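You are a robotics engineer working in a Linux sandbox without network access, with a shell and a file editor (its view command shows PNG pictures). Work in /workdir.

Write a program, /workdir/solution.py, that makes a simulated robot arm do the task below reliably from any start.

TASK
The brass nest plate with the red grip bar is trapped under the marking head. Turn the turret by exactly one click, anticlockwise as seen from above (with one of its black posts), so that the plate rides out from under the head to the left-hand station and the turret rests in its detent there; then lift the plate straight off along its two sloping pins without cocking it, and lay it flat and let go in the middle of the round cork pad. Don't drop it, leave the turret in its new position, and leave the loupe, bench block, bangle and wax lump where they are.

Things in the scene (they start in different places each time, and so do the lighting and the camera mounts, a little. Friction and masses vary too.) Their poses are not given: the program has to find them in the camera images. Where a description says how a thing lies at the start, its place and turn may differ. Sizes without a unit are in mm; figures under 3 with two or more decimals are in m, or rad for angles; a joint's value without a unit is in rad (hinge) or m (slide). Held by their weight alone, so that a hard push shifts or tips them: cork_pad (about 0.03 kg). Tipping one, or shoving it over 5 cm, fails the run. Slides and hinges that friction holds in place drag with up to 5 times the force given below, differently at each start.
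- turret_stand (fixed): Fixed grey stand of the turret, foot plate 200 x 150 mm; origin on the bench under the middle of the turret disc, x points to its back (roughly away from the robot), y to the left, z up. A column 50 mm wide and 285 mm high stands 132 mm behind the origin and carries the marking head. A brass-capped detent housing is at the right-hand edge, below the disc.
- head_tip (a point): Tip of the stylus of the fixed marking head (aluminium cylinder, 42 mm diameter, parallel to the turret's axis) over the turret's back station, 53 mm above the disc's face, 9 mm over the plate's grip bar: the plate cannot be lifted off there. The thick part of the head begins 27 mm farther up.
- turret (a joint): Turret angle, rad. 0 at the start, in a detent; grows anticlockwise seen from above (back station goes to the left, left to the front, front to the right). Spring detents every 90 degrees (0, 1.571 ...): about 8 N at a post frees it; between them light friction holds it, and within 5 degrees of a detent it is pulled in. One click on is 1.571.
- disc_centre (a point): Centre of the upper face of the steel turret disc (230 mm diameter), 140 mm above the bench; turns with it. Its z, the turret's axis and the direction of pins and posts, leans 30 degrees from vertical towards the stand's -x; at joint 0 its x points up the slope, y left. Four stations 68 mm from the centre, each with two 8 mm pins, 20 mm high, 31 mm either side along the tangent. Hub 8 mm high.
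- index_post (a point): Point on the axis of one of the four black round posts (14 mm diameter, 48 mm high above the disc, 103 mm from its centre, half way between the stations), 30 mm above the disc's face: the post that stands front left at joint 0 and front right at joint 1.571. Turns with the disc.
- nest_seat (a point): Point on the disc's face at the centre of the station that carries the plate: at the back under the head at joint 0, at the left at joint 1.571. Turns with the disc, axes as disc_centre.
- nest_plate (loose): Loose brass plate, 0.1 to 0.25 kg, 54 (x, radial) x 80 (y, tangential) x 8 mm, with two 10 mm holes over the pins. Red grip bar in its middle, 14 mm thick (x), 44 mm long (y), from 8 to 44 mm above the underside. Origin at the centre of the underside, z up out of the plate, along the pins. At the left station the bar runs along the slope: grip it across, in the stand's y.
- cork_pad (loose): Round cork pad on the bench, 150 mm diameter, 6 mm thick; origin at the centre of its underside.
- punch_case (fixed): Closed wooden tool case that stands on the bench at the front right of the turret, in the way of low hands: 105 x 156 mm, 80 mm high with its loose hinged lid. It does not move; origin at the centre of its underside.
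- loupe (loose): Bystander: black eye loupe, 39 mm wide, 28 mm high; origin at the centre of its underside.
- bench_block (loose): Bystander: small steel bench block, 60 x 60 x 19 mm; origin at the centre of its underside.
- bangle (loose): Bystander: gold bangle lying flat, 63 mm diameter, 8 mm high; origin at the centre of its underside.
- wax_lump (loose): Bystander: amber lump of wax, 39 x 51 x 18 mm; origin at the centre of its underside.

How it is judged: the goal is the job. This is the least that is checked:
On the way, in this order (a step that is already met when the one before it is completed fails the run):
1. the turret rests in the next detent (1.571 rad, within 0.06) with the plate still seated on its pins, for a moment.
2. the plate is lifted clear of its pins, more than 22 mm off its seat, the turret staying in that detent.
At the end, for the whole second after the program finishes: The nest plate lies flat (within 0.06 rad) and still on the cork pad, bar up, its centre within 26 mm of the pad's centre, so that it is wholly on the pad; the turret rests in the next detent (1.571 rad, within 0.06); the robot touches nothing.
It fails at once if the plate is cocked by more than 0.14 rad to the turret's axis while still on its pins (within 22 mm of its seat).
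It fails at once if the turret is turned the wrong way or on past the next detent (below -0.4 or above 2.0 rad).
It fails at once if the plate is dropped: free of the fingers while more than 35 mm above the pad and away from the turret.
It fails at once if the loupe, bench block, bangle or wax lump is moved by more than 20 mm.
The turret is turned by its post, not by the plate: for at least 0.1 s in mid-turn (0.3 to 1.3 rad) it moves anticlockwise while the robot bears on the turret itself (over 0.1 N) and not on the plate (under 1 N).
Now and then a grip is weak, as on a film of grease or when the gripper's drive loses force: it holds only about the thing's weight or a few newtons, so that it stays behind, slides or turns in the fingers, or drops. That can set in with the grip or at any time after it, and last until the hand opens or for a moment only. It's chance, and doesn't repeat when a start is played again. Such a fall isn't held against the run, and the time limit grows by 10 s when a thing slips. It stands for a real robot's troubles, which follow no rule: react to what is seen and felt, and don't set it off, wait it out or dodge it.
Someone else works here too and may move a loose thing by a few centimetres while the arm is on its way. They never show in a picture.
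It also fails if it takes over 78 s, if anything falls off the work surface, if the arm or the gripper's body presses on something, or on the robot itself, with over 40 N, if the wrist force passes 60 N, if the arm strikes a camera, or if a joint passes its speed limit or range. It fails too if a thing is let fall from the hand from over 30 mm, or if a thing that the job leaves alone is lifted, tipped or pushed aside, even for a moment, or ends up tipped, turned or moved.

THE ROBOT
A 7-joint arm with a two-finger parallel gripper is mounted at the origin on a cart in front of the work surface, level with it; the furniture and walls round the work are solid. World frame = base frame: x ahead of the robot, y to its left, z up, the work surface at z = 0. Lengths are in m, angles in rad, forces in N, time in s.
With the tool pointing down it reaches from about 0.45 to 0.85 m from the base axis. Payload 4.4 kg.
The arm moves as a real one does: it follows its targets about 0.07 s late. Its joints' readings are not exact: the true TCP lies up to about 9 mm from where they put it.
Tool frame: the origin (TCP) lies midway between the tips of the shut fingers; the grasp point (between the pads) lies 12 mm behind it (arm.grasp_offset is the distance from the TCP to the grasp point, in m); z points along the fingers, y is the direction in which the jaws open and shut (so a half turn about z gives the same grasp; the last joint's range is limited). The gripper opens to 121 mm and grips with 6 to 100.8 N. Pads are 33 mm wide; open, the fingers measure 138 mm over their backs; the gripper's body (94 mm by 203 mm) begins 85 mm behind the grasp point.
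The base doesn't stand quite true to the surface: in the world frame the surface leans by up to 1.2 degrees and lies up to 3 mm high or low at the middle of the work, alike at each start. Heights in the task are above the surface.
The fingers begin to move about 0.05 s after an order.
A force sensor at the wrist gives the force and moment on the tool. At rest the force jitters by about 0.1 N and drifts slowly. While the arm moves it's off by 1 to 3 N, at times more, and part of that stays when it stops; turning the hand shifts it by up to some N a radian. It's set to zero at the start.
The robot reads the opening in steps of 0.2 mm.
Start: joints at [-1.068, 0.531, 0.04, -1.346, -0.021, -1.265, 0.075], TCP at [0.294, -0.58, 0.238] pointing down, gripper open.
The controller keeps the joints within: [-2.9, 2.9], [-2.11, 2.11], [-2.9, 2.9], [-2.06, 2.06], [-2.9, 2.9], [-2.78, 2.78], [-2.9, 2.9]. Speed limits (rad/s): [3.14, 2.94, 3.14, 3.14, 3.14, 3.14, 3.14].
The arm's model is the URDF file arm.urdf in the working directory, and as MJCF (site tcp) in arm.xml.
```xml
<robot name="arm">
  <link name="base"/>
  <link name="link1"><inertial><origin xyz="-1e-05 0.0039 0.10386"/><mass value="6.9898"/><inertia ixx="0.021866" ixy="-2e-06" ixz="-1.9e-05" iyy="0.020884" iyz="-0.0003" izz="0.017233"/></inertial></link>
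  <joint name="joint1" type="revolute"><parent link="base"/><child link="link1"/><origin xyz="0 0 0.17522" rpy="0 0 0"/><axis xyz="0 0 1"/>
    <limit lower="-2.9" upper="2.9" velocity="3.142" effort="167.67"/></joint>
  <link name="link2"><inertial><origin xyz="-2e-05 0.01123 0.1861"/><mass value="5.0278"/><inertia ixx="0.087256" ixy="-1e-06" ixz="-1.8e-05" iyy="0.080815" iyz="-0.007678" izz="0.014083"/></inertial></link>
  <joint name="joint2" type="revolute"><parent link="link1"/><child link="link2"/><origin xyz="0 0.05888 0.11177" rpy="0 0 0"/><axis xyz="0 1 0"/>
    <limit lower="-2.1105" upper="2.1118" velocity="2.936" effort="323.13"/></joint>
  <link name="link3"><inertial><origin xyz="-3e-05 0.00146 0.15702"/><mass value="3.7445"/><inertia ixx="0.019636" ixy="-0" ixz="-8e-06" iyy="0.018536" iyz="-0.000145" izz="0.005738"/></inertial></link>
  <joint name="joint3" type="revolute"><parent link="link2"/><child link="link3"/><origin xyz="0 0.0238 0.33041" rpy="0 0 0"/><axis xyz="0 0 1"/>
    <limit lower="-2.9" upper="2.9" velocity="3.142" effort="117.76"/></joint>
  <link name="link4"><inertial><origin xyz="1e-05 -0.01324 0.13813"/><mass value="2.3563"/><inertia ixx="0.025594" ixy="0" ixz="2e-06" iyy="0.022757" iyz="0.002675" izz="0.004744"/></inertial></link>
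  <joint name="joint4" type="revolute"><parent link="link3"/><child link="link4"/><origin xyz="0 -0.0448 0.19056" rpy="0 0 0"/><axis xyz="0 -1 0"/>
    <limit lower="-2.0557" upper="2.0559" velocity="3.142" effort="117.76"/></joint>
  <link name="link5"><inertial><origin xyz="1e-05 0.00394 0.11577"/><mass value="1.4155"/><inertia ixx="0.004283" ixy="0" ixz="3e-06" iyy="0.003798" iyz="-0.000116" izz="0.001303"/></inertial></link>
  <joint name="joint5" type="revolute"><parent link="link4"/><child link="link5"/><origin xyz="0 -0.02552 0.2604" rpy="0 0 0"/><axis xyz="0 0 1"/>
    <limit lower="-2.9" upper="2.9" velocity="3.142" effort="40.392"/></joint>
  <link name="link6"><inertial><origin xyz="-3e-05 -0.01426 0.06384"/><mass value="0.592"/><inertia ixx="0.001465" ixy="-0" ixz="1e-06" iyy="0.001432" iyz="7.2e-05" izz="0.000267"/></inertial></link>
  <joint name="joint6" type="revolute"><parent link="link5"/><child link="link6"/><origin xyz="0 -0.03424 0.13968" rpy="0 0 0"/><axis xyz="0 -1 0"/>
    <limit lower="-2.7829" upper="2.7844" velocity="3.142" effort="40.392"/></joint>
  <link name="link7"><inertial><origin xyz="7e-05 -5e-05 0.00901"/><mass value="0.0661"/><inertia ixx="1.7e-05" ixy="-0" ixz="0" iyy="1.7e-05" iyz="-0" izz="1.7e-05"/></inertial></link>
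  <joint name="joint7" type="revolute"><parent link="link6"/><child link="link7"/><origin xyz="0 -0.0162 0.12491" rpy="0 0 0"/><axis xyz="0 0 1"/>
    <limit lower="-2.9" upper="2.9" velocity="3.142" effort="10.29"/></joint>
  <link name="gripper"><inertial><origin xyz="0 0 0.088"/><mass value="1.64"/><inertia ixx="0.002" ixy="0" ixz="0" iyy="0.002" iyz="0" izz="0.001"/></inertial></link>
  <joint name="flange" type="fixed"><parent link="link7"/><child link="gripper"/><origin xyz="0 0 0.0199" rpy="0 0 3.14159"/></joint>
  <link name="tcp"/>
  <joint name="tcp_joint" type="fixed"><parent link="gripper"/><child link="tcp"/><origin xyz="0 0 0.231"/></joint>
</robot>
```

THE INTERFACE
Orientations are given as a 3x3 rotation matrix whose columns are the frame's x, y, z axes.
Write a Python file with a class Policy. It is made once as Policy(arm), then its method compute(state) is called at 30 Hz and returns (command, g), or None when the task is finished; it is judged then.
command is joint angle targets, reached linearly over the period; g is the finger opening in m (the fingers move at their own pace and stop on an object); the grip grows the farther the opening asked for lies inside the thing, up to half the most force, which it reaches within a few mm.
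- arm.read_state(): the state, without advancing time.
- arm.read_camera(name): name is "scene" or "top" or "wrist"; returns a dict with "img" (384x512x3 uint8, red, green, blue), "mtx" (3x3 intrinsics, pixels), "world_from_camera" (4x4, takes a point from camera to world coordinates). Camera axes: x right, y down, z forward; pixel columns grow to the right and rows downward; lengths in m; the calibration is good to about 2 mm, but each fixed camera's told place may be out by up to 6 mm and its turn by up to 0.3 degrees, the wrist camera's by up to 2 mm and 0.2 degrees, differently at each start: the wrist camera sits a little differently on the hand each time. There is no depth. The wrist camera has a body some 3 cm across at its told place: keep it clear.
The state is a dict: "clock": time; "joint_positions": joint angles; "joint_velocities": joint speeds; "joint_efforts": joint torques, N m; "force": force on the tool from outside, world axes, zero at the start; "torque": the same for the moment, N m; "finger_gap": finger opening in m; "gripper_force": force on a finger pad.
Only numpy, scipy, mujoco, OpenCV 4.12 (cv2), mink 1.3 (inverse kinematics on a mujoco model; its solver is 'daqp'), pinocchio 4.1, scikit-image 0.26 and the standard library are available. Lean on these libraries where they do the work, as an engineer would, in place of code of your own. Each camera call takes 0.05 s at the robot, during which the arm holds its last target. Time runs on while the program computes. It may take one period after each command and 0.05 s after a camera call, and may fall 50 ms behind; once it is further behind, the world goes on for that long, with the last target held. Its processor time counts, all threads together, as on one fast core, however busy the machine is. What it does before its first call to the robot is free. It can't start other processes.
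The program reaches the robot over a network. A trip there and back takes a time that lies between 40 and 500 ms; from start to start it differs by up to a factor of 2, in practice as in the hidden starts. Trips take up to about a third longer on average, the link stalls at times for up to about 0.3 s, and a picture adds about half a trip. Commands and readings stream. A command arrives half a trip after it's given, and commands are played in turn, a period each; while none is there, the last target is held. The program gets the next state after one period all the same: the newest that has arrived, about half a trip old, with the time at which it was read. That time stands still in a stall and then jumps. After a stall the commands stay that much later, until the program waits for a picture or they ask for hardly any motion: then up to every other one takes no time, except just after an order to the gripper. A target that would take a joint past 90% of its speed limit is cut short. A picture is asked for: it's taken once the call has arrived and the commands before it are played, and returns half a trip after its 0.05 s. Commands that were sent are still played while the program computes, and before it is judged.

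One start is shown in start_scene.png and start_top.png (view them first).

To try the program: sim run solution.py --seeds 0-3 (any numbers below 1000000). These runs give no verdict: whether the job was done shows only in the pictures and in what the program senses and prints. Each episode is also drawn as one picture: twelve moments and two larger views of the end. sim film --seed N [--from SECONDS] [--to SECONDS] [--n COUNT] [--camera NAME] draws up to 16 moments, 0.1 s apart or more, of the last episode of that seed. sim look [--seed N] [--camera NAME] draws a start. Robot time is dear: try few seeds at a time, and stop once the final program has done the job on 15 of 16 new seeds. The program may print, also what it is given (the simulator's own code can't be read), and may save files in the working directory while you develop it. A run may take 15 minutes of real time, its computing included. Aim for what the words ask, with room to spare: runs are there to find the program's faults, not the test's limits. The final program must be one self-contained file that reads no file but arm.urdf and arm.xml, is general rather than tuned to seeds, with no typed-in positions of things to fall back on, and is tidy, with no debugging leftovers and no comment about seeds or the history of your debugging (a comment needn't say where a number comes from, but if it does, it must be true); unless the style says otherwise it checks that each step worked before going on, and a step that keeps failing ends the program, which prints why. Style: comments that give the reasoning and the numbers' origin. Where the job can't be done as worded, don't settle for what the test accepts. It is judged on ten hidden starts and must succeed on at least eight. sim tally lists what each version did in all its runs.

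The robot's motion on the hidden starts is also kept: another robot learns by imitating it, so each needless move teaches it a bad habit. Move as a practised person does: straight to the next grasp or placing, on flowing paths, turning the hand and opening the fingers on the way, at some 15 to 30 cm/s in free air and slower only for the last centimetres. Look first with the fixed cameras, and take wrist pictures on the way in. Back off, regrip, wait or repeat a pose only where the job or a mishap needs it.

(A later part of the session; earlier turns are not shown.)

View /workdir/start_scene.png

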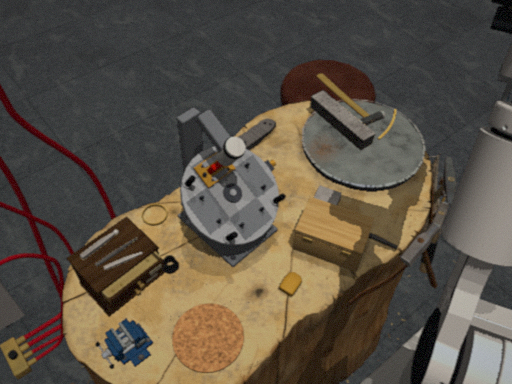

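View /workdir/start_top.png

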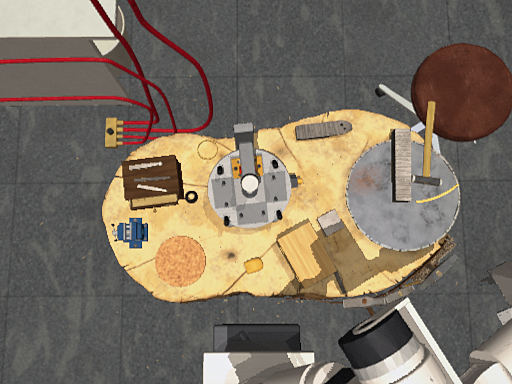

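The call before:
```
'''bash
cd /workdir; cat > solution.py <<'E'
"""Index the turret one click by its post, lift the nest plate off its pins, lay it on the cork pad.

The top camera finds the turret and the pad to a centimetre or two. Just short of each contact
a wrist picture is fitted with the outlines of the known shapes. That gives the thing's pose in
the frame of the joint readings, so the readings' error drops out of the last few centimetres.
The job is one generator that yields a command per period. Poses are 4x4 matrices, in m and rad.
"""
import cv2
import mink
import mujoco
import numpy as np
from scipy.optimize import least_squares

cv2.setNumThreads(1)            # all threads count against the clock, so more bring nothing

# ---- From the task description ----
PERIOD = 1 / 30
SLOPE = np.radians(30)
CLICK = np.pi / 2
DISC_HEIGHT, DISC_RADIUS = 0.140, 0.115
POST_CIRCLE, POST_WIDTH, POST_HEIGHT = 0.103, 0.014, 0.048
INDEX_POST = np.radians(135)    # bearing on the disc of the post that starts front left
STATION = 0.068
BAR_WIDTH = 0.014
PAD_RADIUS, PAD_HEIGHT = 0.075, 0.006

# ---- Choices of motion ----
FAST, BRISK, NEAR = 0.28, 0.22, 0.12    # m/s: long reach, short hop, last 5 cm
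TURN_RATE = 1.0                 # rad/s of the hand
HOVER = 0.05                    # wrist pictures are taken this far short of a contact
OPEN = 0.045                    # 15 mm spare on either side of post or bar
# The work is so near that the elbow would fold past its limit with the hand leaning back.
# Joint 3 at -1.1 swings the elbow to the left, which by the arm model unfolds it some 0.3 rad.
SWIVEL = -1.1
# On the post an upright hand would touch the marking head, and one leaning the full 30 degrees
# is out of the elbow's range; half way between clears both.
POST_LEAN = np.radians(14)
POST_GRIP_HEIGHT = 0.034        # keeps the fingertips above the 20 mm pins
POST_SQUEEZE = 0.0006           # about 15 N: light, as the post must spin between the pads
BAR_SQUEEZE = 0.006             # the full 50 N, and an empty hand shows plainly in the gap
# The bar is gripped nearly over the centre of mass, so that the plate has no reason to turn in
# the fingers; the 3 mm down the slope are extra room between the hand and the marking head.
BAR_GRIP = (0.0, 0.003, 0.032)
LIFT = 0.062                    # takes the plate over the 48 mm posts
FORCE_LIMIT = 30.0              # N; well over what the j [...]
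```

```text
seed 0: ran (31.7 s, 0.67 s of it while the program computed)
  peaks (forces smoothed over 0.04 s; joint_speed as a share of its limit): {'wrist_N': 13.32, 'joint_speed': 0.4}
  printed:
      fit ['dark'] 0.98 [0.8 0.7 4.3] [1.4 0.4 1. ]
      grip True 1.5881571918725967 [-0.3  3.6 -0.9] [-0.3 -0.3  0. ]
      fit ['dark', 'red'] 0.48 [-0.2  0.2  0.1] [-0.  -0.1 -0.2]
      fit ['dark'] 0.97 [-0.3  0.1  0. ] [-0.  -0.  -0.5]
      fit ['red', 'brass'] 0.50 [-0.8  1.3 -0. ] [ 0. -0.  0.]
      again
      fit ['dark', 'red'] 0.48 [-0.2  0.2  0.2] [-0.  -0.1 -0.2]
      fit ['dark'] 0.97 [-0.3  0.2  0.1] [-0.  -0.  -0.5]
      fit ['red', 'brass'] 0.44 [-0.8  1.2 -0. ] [ 0. -0.  0.]
      fit ['red', 'brass'] 0.47 [-0.8  1.2 -0. ] [ 0. -0. -0.]
      fit ['red', 'brass'] 0.59 [ 0.3  0.6 -4.9] [ 1.7 -1.4 -0.3]
      fit ['red', 'brass'] 0.48 [ -2.9 -41.7  -4. ] [-15.7   1.3  -2.7]
      fit ['red', 'brass'] 0.43 [ 4.2  1.4 -8. ] [  3.7 -13.6   4.4]
      fit ['red', 'brass'] 0.24 [  2.  -23.4 -19.8] [-1.2 -1.   2.5]
      fit ['red', 'brass'] 0.00 [-0.  0.  0.] [0. 0. 0.]
      fit ['red', 'brass'] 0.00 [-0.  0.  0.] [0. 0. 0.]
      fit ['red', 'brass'] 0.58 [-0.2  1.3 -0.1] [-0. -0.  0.]
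      fit ['red', 'brass'] 0.73 [ 0.3  0.7 -6.8] [ 0.7 -1.5 -0.3]
      fit ['red', 'brass'] 0.43 [ -1.4 -28.5  -3.8] [-7.9  1.2 -3. ]
      fit ['red', 'brass'] 0.74 [ 0.1  0.8 -6.9] [ 0.9 -1.4 14.7]
      fit ['red', 'brass'] 0.39 [-3.5 -5.1 -4.7] [-7.8  4.6  6.2]
      grip True 50.22679030895233 [ -2.8   2.7 -15.5] [-0.6 -0.6  0.4]
      fit ['red', 'brass'] 0.12 [-0.4 -0.5  3.3] [-0.  -0.   0.1]
      fit ['red', 'brass'] 0.86 [-0.5  1.   0.1] [ 2.2 -0.   0.1]
      fit ['red', 'brass'] 0.86 [-0.5  2.6 -1. ] [6.2 0.  0.1]
      fit ['red', 'brass'] 0.67 [-0.5 -0.8  2.1] [-4.1 -0.   0.1]
      fit ['red', 'brass'] 0.80 [-0.5  0.  -0.7] [5.1 0.  0.1]
      fit ['cork'] 1.00 [-0.2  1.1 -1.2] [ 0. -0.  0.]
      touch err 7.8
      fit ['red', 'brass'] 0.40 [ 1.9 -1.4  4.9] [ 0.1 -0.6 -0.9]
    The plate does not lie as it should.
      fit ['red', 'brass'] 0.00 [-0.  0.  0.] [0. 0. 0.]
      fit ['red', 'brass'] 0.82 [ 0.4 -2.6  5.9] [ 2.4 -1.1 -1.6]
      fit ['red', 'brass'] 0.42 [  0.9  -9.4 -25.4] [-7.7 -2.2  1.2]
      fit ['red', 'brass'] 0.47 [ -3.  -23.   10.8] [8.4 0.8 1.7]
      fit ['red', 'brass'] 0.43 [ 0.4 15.4  2.5] [24.  -2.3 -1.5]
      fit ['red', 'brass'] 0.50 [-0.8 -0.1  3.9] [ 1.1 -1.3  0.3]
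    Lost the grip on the plate.
      fit ['red', 'brass'] 0.00 [-0.  0.  0.] [0. 0. 0.]
      fit ['red', 'brass'] 0.46 [ 0.1 -2.1  7.5] [ 1.6 -2.8 -1.6]
      fit ['red', 'brass'] 0.46 [ -1.3 -21.7  -0.4] [-13.4   0.1  -2.2]
      fit ['red', 'brass'] 0.49 [  0.9 -14.5 -23.7] [-14.4  -1.3   2.1]
      fit ['red', 'brass'] 0.46 [-3.5 -0.8 -3.9] [  3.7 -15.5   3.7]
      fit ['red', 'brass'] 0.00 [-0.  0.  0.] [0. 0. 0.]
      fit ['red', 'brass'] 0.00 [-0.  0.  0.] [0. 0. 0.]
      fit ['red', 'brass'] 0.00 [-0. -0. -0.] [-0.  0. -0.]
    Giving up: the plate is nowhere to be seen
    /workdir/logs/1799214727634392027.pkl
seed 1: ran (18.6 s, 0.31 s of it while the program computed)
  peaks (forces smoothed over 0.04 s; joint_speed as a share of its limit): {'wrist_N': 17.41, 'joint_speed': 0.43}
  printed:
      fit ['dark'] 0.91 [1.3 1.3 5. ] [ 0.6  0.  -0.1]
      grip True 1.4928218722343445 [0.  0.6 0.2] [-0.1 -0.2  0.2]
      fit ['dark', 'red'] 0.48 [-0.7 -0.   0.8] [-0.1 -0.1 -0.1]
      fit ['dark'] 0.87 [-0.6 -0.1  0.7] [-0.1 -0.  -0.4]
      fit ['red', 'brass'] 0.42 [-0.2  1.4 -0. ] [ 0.  -0.   0.1]
      again
      fit ['dark', 'red'] 0.48 [-0.6 -0.   0.7] [-0.1 -0.1 -0.1]
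      fit ['dark'] 0.88 [-0.7 -0.1  0.5] [-0.1 -0.  -0.4]
      fit ['red', 'brass'] 0.71 [-0.2  1.4 -0.1] [ 0.  -0.   0.1]
      grip True 50.39983570575714 [-0.  -0.3  0.3] [-0.2 -0.4  0.3]
      fit ['red', 'brass'] 0.13 [-0.1  0.3  1. ] [-0.  -0.   0.1]
      fit ['red', 'brass'] 0.79 [-0.1  2.2 -1.4] [3.1 0.  0. ]
      fit ['red', 'brass'] 0.57 [-0.1  0.2  0.3] [-2.6 -0.   0. ]
      fit ['red', 'brass'] 0.79 [-0.1  1.4 -2.3] [5.1 0.  0.1]
      fit ['red', 'brass'] 0.67 [-0.1 -0.8 -0.8] [ 0.2 -0.   0.1]
      fit ['cork'] 1.00 [-3.4 -0.9 -1.1] [ 0. -0.  0.]
      touch err 8.3
      fit ['red', 'brass'] 0.70 [ 1.3 -0.8 -0.8] [-0.1 -1.3 -0.2]
      fit ['cork'] 1.00 [-3.3 -0.1  0.4] [ 0. -0.  0.]
    Done: the plate lies 2 mm from the pad's centre.
    /workdir/logs/1799214727633280307.pkl
seed 2: ran (36.13 s, 1.02 s of it while the program computed)
  peaks (forces smoothed over 0.04 s; joint_speed as a share of its limit): {'wrist_N': 15.22, 'joint_speed': 0.41}; upsets: ['cork_pad was moved 19 mm at 4.1 s']
  printed:
      fit ['dark'] 0.95 [0.5 0.3 3.8] [0.8 0.2 0.4]
      grip True 2.3111646808683872 [ 0.1  3.  -1. ] [-0.2 -0.3  0.1]
      fit ['dark', 'red'] 0.45 [-0.2  0.  -0. ] [ 0.  -0.  -0.2]
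      fit ['dark'] 0.94 [-0.2  0.  -0.1] [ 0.  -0.  -0.4]
      fit ['red', 'brass'] 0.16 [-0.4  1.5  0. ] [ 0.  -0.  -0.1]
      again
      fit ['dark', 'red'] 0.44 [-0.2  0.  -0.1] [ 0.  -0.  -0.2]
      fit ['dark'] 0.92 [-0.2  0.  -0.1] [ 0.  -0.  -0.4]
      fit ['red', 'brass'] 0.13 [-0.3  1.5  0. ] [ 0. -0. -0.]
      fit ['red', 'brass'] 0.08 [-0.3  1.5  0. ] [ 0.  -0.  -0.1]
      fit ['red', 'brass'] 0.44 [-0.1  1.1 -3.9] [ 2.9 -1.4 -0. ]
      fit ['red', 'brass'] 0.14 [ 2.2  1.6 -3.3] [ 2.6 -3.   3.9]
      fit ['red', 'brass'] 0.44 [-0.3  1.  -4. ] [ 3.1 -1.  15. ]
      fit ['red', 'brass'] 0.14 [-0.6  2.3  4.9] [2.8 1.9 5.4]
      fit ['red', 'brass'] 0.11 [-0.4  1.4 -0.1] [ 0.   0.  -0.2]
      fit ['red', 'brass'] 0.56 [ -4.3   1.6 -10.7] [ 1.7  1.3 -0.7]
      fit ['red', 'brass'] 0.56 [ -3.7   2.7 -10.7] [  1.9   1.  -15.6]
      fit ['red', 'brass'] 0.36 [ 12.1  -5.8 -13.4] [-10.5   4.5  -3.6]
      fit ['red', 'brass'] 0.56 [ -4.6   0.4 -10.7] [ 1.5  1.5 14.3]
      fit ['red', 'brass'] 0.64 [-1.1  0.8  0. ] [ 0.  -0.   0.1]
      grip True 50.39383828639984 [-0.1 -0.1 -2.2] [-0.1  0.4  0.5]
      fit ['red', 'brass'] 0.00 [-0.3  0.5 -0.5] [-0.  -0.   0.1]
      fit ['red', 'brass'] 0.64 [-0.3  2.7 -3. ] [ 3.1 -0.   0.1]
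      fit ['red', 'brass'] 0.21 [-0.3  0.3 -1.2] [-2.4 -0.   0.1]
      fit ['red', 'brass'] 0.57 [-0.3 -0.4 -2.1] [ 1.3 -0.   0.1]
      fit ['red', 'brass'] 0.71 [-0.3  2.  -3.5] [5.8 0.  0.1]
      fit ['cork'] 1.00 [ 1.2  0.  -0.7] [ 0. -0.  0.]
      touch err 10.8
      fit ['red', 'brass'] 0.43 [ 2.2 -1.5  1.8] [-0.3 -0.8 -0.7]
    The plate does not lie as it should.
      fit ['red', 'brass'] 0.00 [-0. -0.  0.] [0. 0. 0.]
      fit ['red', 'brass'] 0.38 [-0.6 -4.5 10.7] [-3.9 -2.1 -0.2]
      fit ['red', 'brass'] 0.24 [ 0.5 -8.6 -9.9] [-1.8  0.6  2.9]
      fit ['red', 'brass'] 0.39 [ 2.7  0.3 -7. ] [  6.  -15.    8.3]
      fit ['red', 'brass'] 0.17 [ -0.5 -11.3   0.2] [-1.2  0.5 -4.7]
      fit ['red', 'brass'] 0.00 [-0.  -0.2  0. ] [-0.  0.  0.]
      fit ['red', 'brass'] 0.77 [ 0.4 -1.9  7.9] [2.2 1.8 0.2]
      fit ['red', 'brass'] 0.46 [  1.  -13.2  -2.7] [-2.7 -1.5  3.1]
      fit ['red', 'brass'] 0.38 [ 1.8  0.8 -6.3] [ -1.3 -15.1  -1.8]
      fit ['red', 'brass'] 0.35 [  0.2   7.4 -16.5] [1.7 0.1 3.5]
      fit ['red', 'brass'] 0.45 [0.2 1.1 1.3] [ 2.  -4.1  0.2]
    Lost the grip on the plate.
      fit ['red', 'brass'] 0.00 [-0.  0.  0.] [0. 0. 0.]
      fit ['red', 'brass'] 0.47 [ 0.4 -2.5  5. ] [1.3 0.4 0.1]
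      fit ['red', 'brass'] 0.42 [ -0.5 -15.9  -0.7] [-10.6   0.9  -2.1]
      fit ['red', 'brass'] 0.44 [-0.8  1.4 -6. ] [ -1.9 -12.6  -3.6]
      fit ['red', 'brass'] 0.40 [-1.1 -1.3 -5.8] [  2.6 -13.5   3.6]
      fit ['red', 'brass'] 0.00 [ 0.1 -0.2  0. ] [-0.  0.  0.]
      fit ['red', 'brass'] 0.77 [ 0.3 -2.   7.9] [2.1 2.  0.1]
      fit ['red', 'brass'] 0.48 [  1.1 -13.9  -3. ] [-2.8 -1.5  3.3]
      fit ['red', 'brass'] 0.38 [ 2.9  0.7 -6.8] [ -1.  -15.1  -1.4]
      fit ['red', 'brass'] 0.37 [ 0.8 -0.5 -8. ] [ 0.1 -8.7  0.3]
      fit ['red', 'brass'] 0.46 [0.4 1.1 1.1] [ 2.  -4.2  0.2]
    Lost the grip on the plate.
      fit ['red', 'brass'] 0.00 [-0.  0.  0.] [0. 0. 0.]
      fit ['red', 'brass'] 0.47 [ 0.4 -2.6  4.9] [1.4 0.6 0.1]
      fit ['red', 'brass'] 0.42 [ -0.4 -14.4  -0.9] [-9.6  1.  -1.9]
      fit ['red', 'brass'] 0.41 [-2.3  1.7 -5.1] [ -1.6 -12.8  -3.4]
      fit ['red', 'brass'] 0.42 [ 0.3 -1.2 -6.7] [  2.4 -13.3   3.4]
      fit ['red', 'brass'] 0.00 [ 0.1 -0.3 -0. ] [0. 0. 0.]
      fit ['red', 'brass'] 0.77 [ 0.4 -1.7  7.7] [2.  1.8 0.1]
      fit ['red', 'brass'] 0.46 [  0.9 -12.3  -2.4] [-2.4 -1.5  3.2]
      fit ['red', 'brass'] 0.33 [  0.2   7.8 -16.7] [2.1 0.3 3.1]
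      fit ['red', 'brass'] 0.38 [ 2.2  0.6 -6.5] [ -1.1 -15.1  -1.7]
      fit ['red', 'brass'] 0.46 [0.4 1.1 1.1] [ 2.  -4.2  0.2]
    Lost the grip on the plate.
    Giving up: the plate is not on the pad after 4 tries
    /workdir/logs/1799214727629411294.pkl
seed 3: ran (34.05 s, 0.84 s of it while the program computed)
  peaks (forces smoothed over 0.04 s; joint_speed as a share of its limit): {'wrist_N': 13.74, 'joint_speed': 0.39}; upsets: ['cork_pad was moved 25 mm at 3.1 s']
  printed:
      fit ['dark'] 0.87 [1.2 0.8 5.8] [ 0.7  0.1 -0.2]
      grip True 4.6448687463998795 [-0.3  3.7  1.1] [-0.2 -0.3  0.2]
      fit ['dark', 'red'] 0.45 [-0.4  0.2  0.5] [ 0.  -0.1 -0.1]
      fit ['dark'] 0.88 [-0.4  0.2  0.6] [ 0.  -0.  -0.3]
      fit ['red', 'brass'] 0.35 [-0.1  1.4 -0.1] [ 0.  -0.   0.1]
      again
      fit ['dark', 'red'] 0.44 [-0.4  0.2  0.7] [ 0.  -0.1 -0. ]
      fit ['dark'] 0.86 [-0.4  0.1  0.7] [ 0.  -0.  -0.3]
      fit ['red', 'brass'] 0.35 [-0.1  1.5 -0.1] [ 0.  -0.   0.1]
      fit ['red', 'brass'] 0.37 [-0.1  1.5 -0.1] [ 0.  -0.   0.1]
      fit ['red', 'brass'] 0.75 [ 0.6  1.1 -8.3] [ 0.4 -1.7 -0.2]
      fit ['red', 'brass'] 0.48 [ -3.1 -44.6  -4.3] [-16.7   1.6  -2.7]
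      fit ['red', 'brass'] 0.16 [-1.   0.6 -0.1] [2.1 1.1 4.6]
      fit ['red', 'brass'] 0.74 [ 0.3  1.3 -8.5] [ 0.4 -1.7 14.8]
      grip True 49.94961977005005 [ -2.9   0.6 -11.2] [-0.4 -0.6  0.5]
      fit ['red', 'brass'] 0.25 [-0.4 -0.6  3.5] [-0.  -0.   0.1]
      fit ['red', 'brass'] 0.71 [-0.5  0.8  0.5] [ 2.4 -0.   0.1]
      fit ['red', 'brass'] 0.79 [-0.5  2.2 -0.7] [6.  0.  0.1]
      fit ['red', 'brass'] 0.87 [-0.4  4.1 -0.6] [6.5 0.  0.2]
      fit ['red', 'brass'] 0.60 [-0.5 -0.9  2.7] [-4.  -0.   0.1]
      fit ['cork'] 1.00 [-2.3  1.6 -0.8] [0. 0. 0.]
      touch err 13.3
      fit ['red', 'brass'] 0.48 [ 3.8 -1.6  1.5] [ 0.2 -0.7 -1.8]
    The plate does not lie as it should.
      fit ['red', 'brass'] 0.00 [0. 0. 0.] [0. 0. 0.]
      fit ['red', 'brass'] 0.45 [ 0.  -2.6  4.4] [ 0.2 -2.5 -1.2]
      fit ['red', 'brass'] 0.21 [ 0.9 -5.6 -9.6] [-0.5 -1.9  4.1]
      fit ['red', 'brass'] 0.46 [ 0.7 -2.5  4.6] [ 0.4 -2.4 13.8]
      fit ['red', 'brass'] 0.35 [ 4.2  4.9 -7.6] [  3.9 -15.1   5.1]
      fit ['red', 'brass'] 0.00 [0. 0. 0.] [0. 0. 0.]
      fit ['red', 'brass'] 0.77 [ 0.9 -0.9  6.2] [ 2.2  0.8 -0.8]
      fit ['red', 'brass'] 0.44 [  1.1 -12.7  -1.7] [-2.9 -2.3  1.7]
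      fit ['red', 'brass'] 0.39 [ 0.1  0.5 -6.1] [ -0.2 -13.5  -2.2]
      fit ['red', 'brass'] 0.51 [ 0.4 -3.9 -3.7] [-2.  -0.7  0.6]
      fit ['red', 'brass'] 0.47 [-1.3 -0.   1.1] [ 1.1 -3.1 -0.1]
    Lost the grip on the plate.
      fit ['red', 'brass'] 0.00 [0. 0. 0.] [0. 0. 0.]
      fit ['red', 'brass'] 0.82 [ 0.4 -1.3  3.9] [ 1.3 -0.3 -1.1]
      fit ['red', 'brass'] 0.43 [ -0.6 -18.1  -0.1] [-10.9  -0.8  -0.7]
      fit ['red', 'brass'] 0.44 [-0.8  0.2 -5.8] [  3.3 -13.6   3.2]
      fit ['red', 'brass'] 0.05 [  2.  -16.8 -15.6] [15.5 -1.5  0.5]
      fit ['red', 'brass'] 0.47 [-0.8 -0.2  3.2] [ 1.3 -1.9  0.2]
    Lost the grip on the plate.
      fit ['red', 'brass'] 0.00 [0. 0. 0.] [0. 0. 0.]
      fit ['red', 'brass'] 0.63 [ 0.3 -1.9  5. ] [ 1.5 -2.6 -1. ]
      fit ['red', 'brass'] 0.40 [ -1.4 -17.9  -0.8] [-9.8  0.1 -2. ]
      fit ['red', 'brass'] 0.43 [-0.1 -0.3 -5.7] [  3.1 -14.5   3. ]
      fit ['red', 'brass'] 0.24 [  1.4 -12.2 -10.4] [-2.  -1.8  3.9]
      fit ['red', 'brass'] 0.76 [-0.4  0.   0.4] [ 0.4 -0.4 -0.1]
      grip True 49.97034966945648 [ -2.4   1.8 -15.4] [-0.  -0.1  0.3]
      fit ['red', 'brass'] 0.13 [-0.5  0.1  1.1] [-0. -0. -0.]
      fit ['red', 'brass'] 0.79 [-0.5  2.1 -1.6] [ 3.1 -0.  -0. ]
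      fit ['red', 'brass'] 0.40 [-0.5 -0.   0.3] [-2.9 -0.  -0. ]
      fit ['red', 'brass'] 0.47 [-0.5 -1.  -0.7] [ 0.5 -0.  -0.1]
      fit ['red', 'brass'] 0.87 [-0.5  1.2 -2.1] [5.3 0.  0. ]
      fit ['cork'] 1.00 [-0.4 -2.4 -0.9] [ 0.  0. -0.]
      touch err 10.1
      fit ['red', 'brass'] 0.51 [ 2.1 -1.3  2.8] [ 0.6 -0.6 -0.9]
    The plate does not lie as it should.
    Giving up: the plate is not on the pad after 4 tries
    /workdir/logs/1799214727632041716.pkl
seed 0 drawn, picture: /workdir/pics/film_18_0.png
seed 1 drawn, picture: /workdir/pics/film_18_1.png
seed 2 drawn, picture: /workdir/pics/film_18_2.png
seed 3 drawn, picture: /workdir/pics/film_18_3.png
4 run
```

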